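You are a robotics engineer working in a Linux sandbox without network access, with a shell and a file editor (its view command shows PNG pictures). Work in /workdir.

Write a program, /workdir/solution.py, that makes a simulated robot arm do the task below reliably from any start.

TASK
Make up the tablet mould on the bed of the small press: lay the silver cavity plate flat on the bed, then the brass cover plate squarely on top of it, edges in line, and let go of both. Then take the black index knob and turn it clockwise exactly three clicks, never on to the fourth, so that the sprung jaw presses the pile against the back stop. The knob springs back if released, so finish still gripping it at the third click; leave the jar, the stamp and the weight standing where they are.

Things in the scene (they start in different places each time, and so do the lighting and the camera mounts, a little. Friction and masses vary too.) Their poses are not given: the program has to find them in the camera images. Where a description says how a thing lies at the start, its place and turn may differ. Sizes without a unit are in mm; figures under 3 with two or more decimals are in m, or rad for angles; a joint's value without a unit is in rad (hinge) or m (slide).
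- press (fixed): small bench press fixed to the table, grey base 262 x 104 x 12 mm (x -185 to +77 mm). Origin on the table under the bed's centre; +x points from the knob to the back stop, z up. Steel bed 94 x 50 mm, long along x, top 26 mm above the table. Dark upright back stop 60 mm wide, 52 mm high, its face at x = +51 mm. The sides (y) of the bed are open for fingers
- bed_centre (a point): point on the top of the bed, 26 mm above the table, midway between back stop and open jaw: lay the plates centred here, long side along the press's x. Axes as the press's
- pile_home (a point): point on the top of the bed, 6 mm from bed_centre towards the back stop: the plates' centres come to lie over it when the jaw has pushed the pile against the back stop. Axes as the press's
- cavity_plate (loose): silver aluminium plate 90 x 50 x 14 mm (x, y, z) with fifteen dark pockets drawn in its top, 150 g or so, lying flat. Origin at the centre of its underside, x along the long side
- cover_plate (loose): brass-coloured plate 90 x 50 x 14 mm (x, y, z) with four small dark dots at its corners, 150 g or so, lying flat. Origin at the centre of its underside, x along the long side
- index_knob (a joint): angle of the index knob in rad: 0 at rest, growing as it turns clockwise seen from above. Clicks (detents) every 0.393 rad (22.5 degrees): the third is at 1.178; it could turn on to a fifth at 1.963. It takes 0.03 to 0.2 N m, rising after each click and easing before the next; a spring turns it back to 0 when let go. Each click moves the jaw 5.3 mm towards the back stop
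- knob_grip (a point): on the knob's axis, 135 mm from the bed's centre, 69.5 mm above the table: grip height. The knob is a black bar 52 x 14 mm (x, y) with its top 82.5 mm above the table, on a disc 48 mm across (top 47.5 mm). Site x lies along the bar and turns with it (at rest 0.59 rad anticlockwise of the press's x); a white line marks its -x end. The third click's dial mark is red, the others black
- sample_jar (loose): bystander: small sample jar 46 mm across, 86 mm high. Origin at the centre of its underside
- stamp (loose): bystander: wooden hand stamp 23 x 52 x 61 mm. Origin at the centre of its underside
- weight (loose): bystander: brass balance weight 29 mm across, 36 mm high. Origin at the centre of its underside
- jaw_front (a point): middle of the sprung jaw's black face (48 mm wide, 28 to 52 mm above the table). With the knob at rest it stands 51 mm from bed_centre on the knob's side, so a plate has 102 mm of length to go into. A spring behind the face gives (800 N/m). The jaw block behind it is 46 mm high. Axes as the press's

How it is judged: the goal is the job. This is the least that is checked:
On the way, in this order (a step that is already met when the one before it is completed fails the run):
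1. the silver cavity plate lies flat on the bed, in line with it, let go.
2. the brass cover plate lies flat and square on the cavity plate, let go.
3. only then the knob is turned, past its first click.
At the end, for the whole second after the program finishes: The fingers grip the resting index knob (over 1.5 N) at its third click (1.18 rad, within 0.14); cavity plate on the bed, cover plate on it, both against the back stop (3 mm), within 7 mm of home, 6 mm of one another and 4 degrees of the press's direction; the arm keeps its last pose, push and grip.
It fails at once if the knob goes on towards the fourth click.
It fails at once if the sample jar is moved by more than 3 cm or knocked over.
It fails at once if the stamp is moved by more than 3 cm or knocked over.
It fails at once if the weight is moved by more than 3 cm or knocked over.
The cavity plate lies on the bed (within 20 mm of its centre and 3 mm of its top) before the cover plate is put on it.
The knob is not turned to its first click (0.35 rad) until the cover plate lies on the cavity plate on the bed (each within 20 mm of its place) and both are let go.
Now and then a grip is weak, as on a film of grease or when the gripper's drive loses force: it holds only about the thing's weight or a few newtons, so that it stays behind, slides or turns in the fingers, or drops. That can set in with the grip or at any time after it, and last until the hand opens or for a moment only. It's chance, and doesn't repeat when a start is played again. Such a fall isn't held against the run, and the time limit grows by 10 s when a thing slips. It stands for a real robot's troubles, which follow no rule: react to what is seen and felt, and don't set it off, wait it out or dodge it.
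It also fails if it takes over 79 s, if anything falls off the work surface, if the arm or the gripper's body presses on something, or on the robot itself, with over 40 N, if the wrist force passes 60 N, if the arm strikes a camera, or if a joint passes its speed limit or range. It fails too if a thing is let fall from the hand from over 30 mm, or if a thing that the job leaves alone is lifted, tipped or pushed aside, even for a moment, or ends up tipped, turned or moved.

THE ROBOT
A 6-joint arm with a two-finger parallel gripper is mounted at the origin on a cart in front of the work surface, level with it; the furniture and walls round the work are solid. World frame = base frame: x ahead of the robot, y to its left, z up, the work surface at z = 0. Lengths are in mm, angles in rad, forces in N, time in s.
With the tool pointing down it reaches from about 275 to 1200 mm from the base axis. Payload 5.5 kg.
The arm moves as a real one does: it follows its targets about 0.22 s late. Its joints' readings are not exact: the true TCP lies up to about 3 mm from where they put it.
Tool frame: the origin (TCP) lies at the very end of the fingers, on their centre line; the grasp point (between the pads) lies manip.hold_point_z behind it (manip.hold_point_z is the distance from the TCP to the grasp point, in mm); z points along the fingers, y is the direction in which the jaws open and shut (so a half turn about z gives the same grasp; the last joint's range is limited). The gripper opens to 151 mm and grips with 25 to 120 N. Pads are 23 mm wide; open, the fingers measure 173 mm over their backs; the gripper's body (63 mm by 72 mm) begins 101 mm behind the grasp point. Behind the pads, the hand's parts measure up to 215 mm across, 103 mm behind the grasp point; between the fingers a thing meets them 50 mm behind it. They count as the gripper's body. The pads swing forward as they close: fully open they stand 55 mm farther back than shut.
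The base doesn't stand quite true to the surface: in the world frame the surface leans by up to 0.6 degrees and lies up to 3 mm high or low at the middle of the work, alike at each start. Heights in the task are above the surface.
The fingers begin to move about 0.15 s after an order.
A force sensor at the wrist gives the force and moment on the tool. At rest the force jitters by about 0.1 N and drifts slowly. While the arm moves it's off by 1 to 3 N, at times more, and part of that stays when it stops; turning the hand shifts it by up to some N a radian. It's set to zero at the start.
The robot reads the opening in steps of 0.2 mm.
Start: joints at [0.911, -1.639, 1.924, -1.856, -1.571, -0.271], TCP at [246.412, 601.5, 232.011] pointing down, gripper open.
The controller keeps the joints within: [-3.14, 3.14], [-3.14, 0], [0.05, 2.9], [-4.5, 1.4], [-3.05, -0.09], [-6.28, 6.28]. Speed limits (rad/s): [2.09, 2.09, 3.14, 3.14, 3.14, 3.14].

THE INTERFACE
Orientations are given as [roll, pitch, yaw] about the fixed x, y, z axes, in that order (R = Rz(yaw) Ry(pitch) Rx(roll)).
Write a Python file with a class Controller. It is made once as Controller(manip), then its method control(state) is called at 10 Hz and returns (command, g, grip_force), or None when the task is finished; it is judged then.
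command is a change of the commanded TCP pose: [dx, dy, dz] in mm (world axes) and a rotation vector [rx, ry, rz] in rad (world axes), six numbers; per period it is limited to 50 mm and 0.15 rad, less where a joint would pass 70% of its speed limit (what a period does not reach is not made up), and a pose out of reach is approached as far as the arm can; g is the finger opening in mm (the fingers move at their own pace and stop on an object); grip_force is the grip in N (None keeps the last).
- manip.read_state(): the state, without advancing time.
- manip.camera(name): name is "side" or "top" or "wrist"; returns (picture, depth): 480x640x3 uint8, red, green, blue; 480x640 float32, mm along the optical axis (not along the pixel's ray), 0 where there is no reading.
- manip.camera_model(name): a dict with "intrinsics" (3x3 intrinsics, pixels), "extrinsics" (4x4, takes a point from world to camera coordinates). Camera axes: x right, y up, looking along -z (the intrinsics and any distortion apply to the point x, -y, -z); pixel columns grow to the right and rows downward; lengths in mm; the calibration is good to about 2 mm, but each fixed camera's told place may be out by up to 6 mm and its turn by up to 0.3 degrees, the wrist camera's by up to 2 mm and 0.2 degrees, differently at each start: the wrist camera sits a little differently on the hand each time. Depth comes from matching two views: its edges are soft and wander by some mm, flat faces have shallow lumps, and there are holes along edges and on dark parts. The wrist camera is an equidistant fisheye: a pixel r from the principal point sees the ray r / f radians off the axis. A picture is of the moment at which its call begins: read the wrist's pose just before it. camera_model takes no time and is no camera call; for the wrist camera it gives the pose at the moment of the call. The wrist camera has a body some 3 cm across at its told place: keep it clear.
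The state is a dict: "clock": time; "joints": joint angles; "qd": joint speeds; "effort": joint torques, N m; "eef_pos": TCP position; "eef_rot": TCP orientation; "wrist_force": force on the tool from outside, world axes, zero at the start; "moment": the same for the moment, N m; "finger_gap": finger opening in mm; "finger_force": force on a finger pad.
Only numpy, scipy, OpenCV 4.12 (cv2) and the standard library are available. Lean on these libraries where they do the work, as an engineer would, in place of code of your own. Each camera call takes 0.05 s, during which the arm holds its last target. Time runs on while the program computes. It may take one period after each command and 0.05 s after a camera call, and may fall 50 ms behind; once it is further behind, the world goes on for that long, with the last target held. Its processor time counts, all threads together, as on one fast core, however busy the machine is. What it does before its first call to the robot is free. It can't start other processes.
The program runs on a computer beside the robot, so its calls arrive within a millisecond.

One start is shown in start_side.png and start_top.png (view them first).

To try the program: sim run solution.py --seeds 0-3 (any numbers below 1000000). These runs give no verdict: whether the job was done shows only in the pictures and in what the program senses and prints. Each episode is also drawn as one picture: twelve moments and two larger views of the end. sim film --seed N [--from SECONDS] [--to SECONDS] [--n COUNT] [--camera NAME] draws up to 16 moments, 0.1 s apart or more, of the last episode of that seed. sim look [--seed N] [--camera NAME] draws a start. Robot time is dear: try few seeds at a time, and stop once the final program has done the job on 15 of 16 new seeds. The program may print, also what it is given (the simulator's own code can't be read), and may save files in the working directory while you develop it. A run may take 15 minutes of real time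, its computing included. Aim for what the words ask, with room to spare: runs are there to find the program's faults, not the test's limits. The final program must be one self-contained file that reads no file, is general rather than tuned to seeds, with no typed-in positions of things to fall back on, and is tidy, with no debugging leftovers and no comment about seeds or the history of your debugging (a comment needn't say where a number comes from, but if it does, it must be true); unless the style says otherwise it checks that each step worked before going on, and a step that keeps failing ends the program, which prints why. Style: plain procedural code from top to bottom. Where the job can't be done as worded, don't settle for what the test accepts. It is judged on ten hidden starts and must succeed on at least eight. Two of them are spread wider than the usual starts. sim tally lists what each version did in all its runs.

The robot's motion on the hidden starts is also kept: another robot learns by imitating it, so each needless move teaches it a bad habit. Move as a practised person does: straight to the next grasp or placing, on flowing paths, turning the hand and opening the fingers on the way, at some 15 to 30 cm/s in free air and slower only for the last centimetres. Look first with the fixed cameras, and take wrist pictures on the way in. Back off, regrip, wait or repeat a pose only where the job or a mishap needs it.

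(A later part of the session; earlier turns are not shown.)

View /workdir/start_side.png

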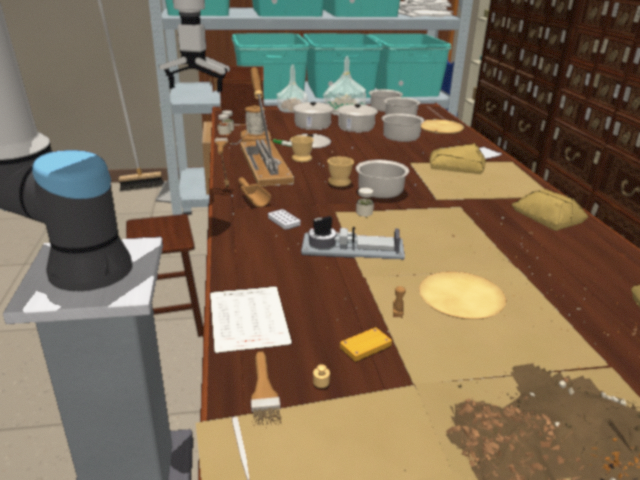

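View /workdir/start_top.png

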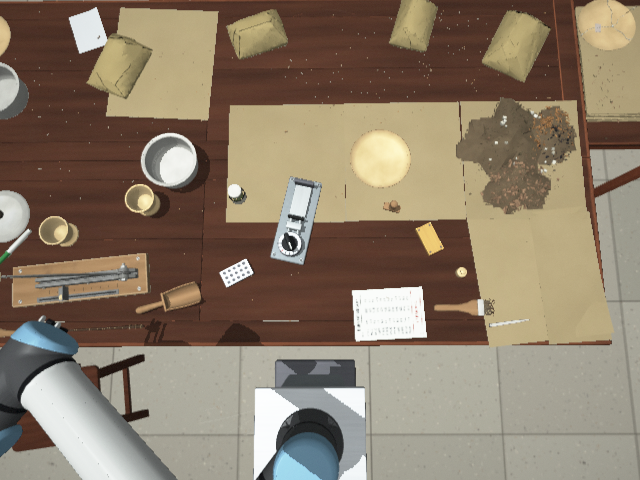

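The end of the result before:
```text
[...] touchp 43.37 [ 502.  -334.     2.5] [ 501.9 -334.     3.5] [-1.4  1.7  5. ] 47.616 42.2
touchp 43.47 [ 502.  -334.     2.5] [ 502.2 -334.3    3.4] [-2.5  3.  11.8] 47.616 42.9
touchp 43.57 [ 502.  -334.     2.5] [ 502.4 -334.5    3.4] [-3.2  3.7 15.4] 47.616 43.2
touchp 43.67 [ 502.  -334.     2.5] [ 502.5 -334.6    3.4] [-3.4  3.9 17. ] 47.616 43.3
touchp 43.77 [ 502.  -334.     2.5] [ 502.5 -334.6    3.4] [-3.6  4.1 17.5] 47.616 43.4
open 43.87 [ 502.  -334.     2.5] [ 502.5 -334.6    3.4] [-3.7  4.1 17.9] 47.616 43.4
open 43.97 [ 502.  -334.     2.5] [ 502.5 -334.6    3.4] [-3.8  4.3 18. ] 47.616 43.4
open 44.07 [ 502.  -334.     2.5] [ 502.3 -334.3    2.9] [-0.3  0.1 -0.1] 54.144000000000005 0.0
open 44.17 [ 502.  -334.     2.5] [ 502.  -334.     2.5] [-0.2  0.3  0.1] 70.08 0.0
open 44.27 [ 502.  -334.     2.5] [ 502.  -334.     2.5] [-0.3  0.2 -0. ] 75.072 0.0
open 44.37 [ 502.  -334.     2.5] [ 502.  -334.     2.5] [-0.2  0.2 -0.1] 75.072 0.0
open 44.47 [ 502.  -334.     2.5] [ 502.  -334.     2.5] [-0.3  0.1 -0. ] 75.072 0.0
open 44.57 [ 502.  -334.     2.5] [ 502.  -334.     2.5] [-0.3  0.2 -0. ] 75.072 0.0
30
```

View /workdir/m0.png

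View /workdir/m1.png

View /workdir/m2.png

View /workdir/m3.png

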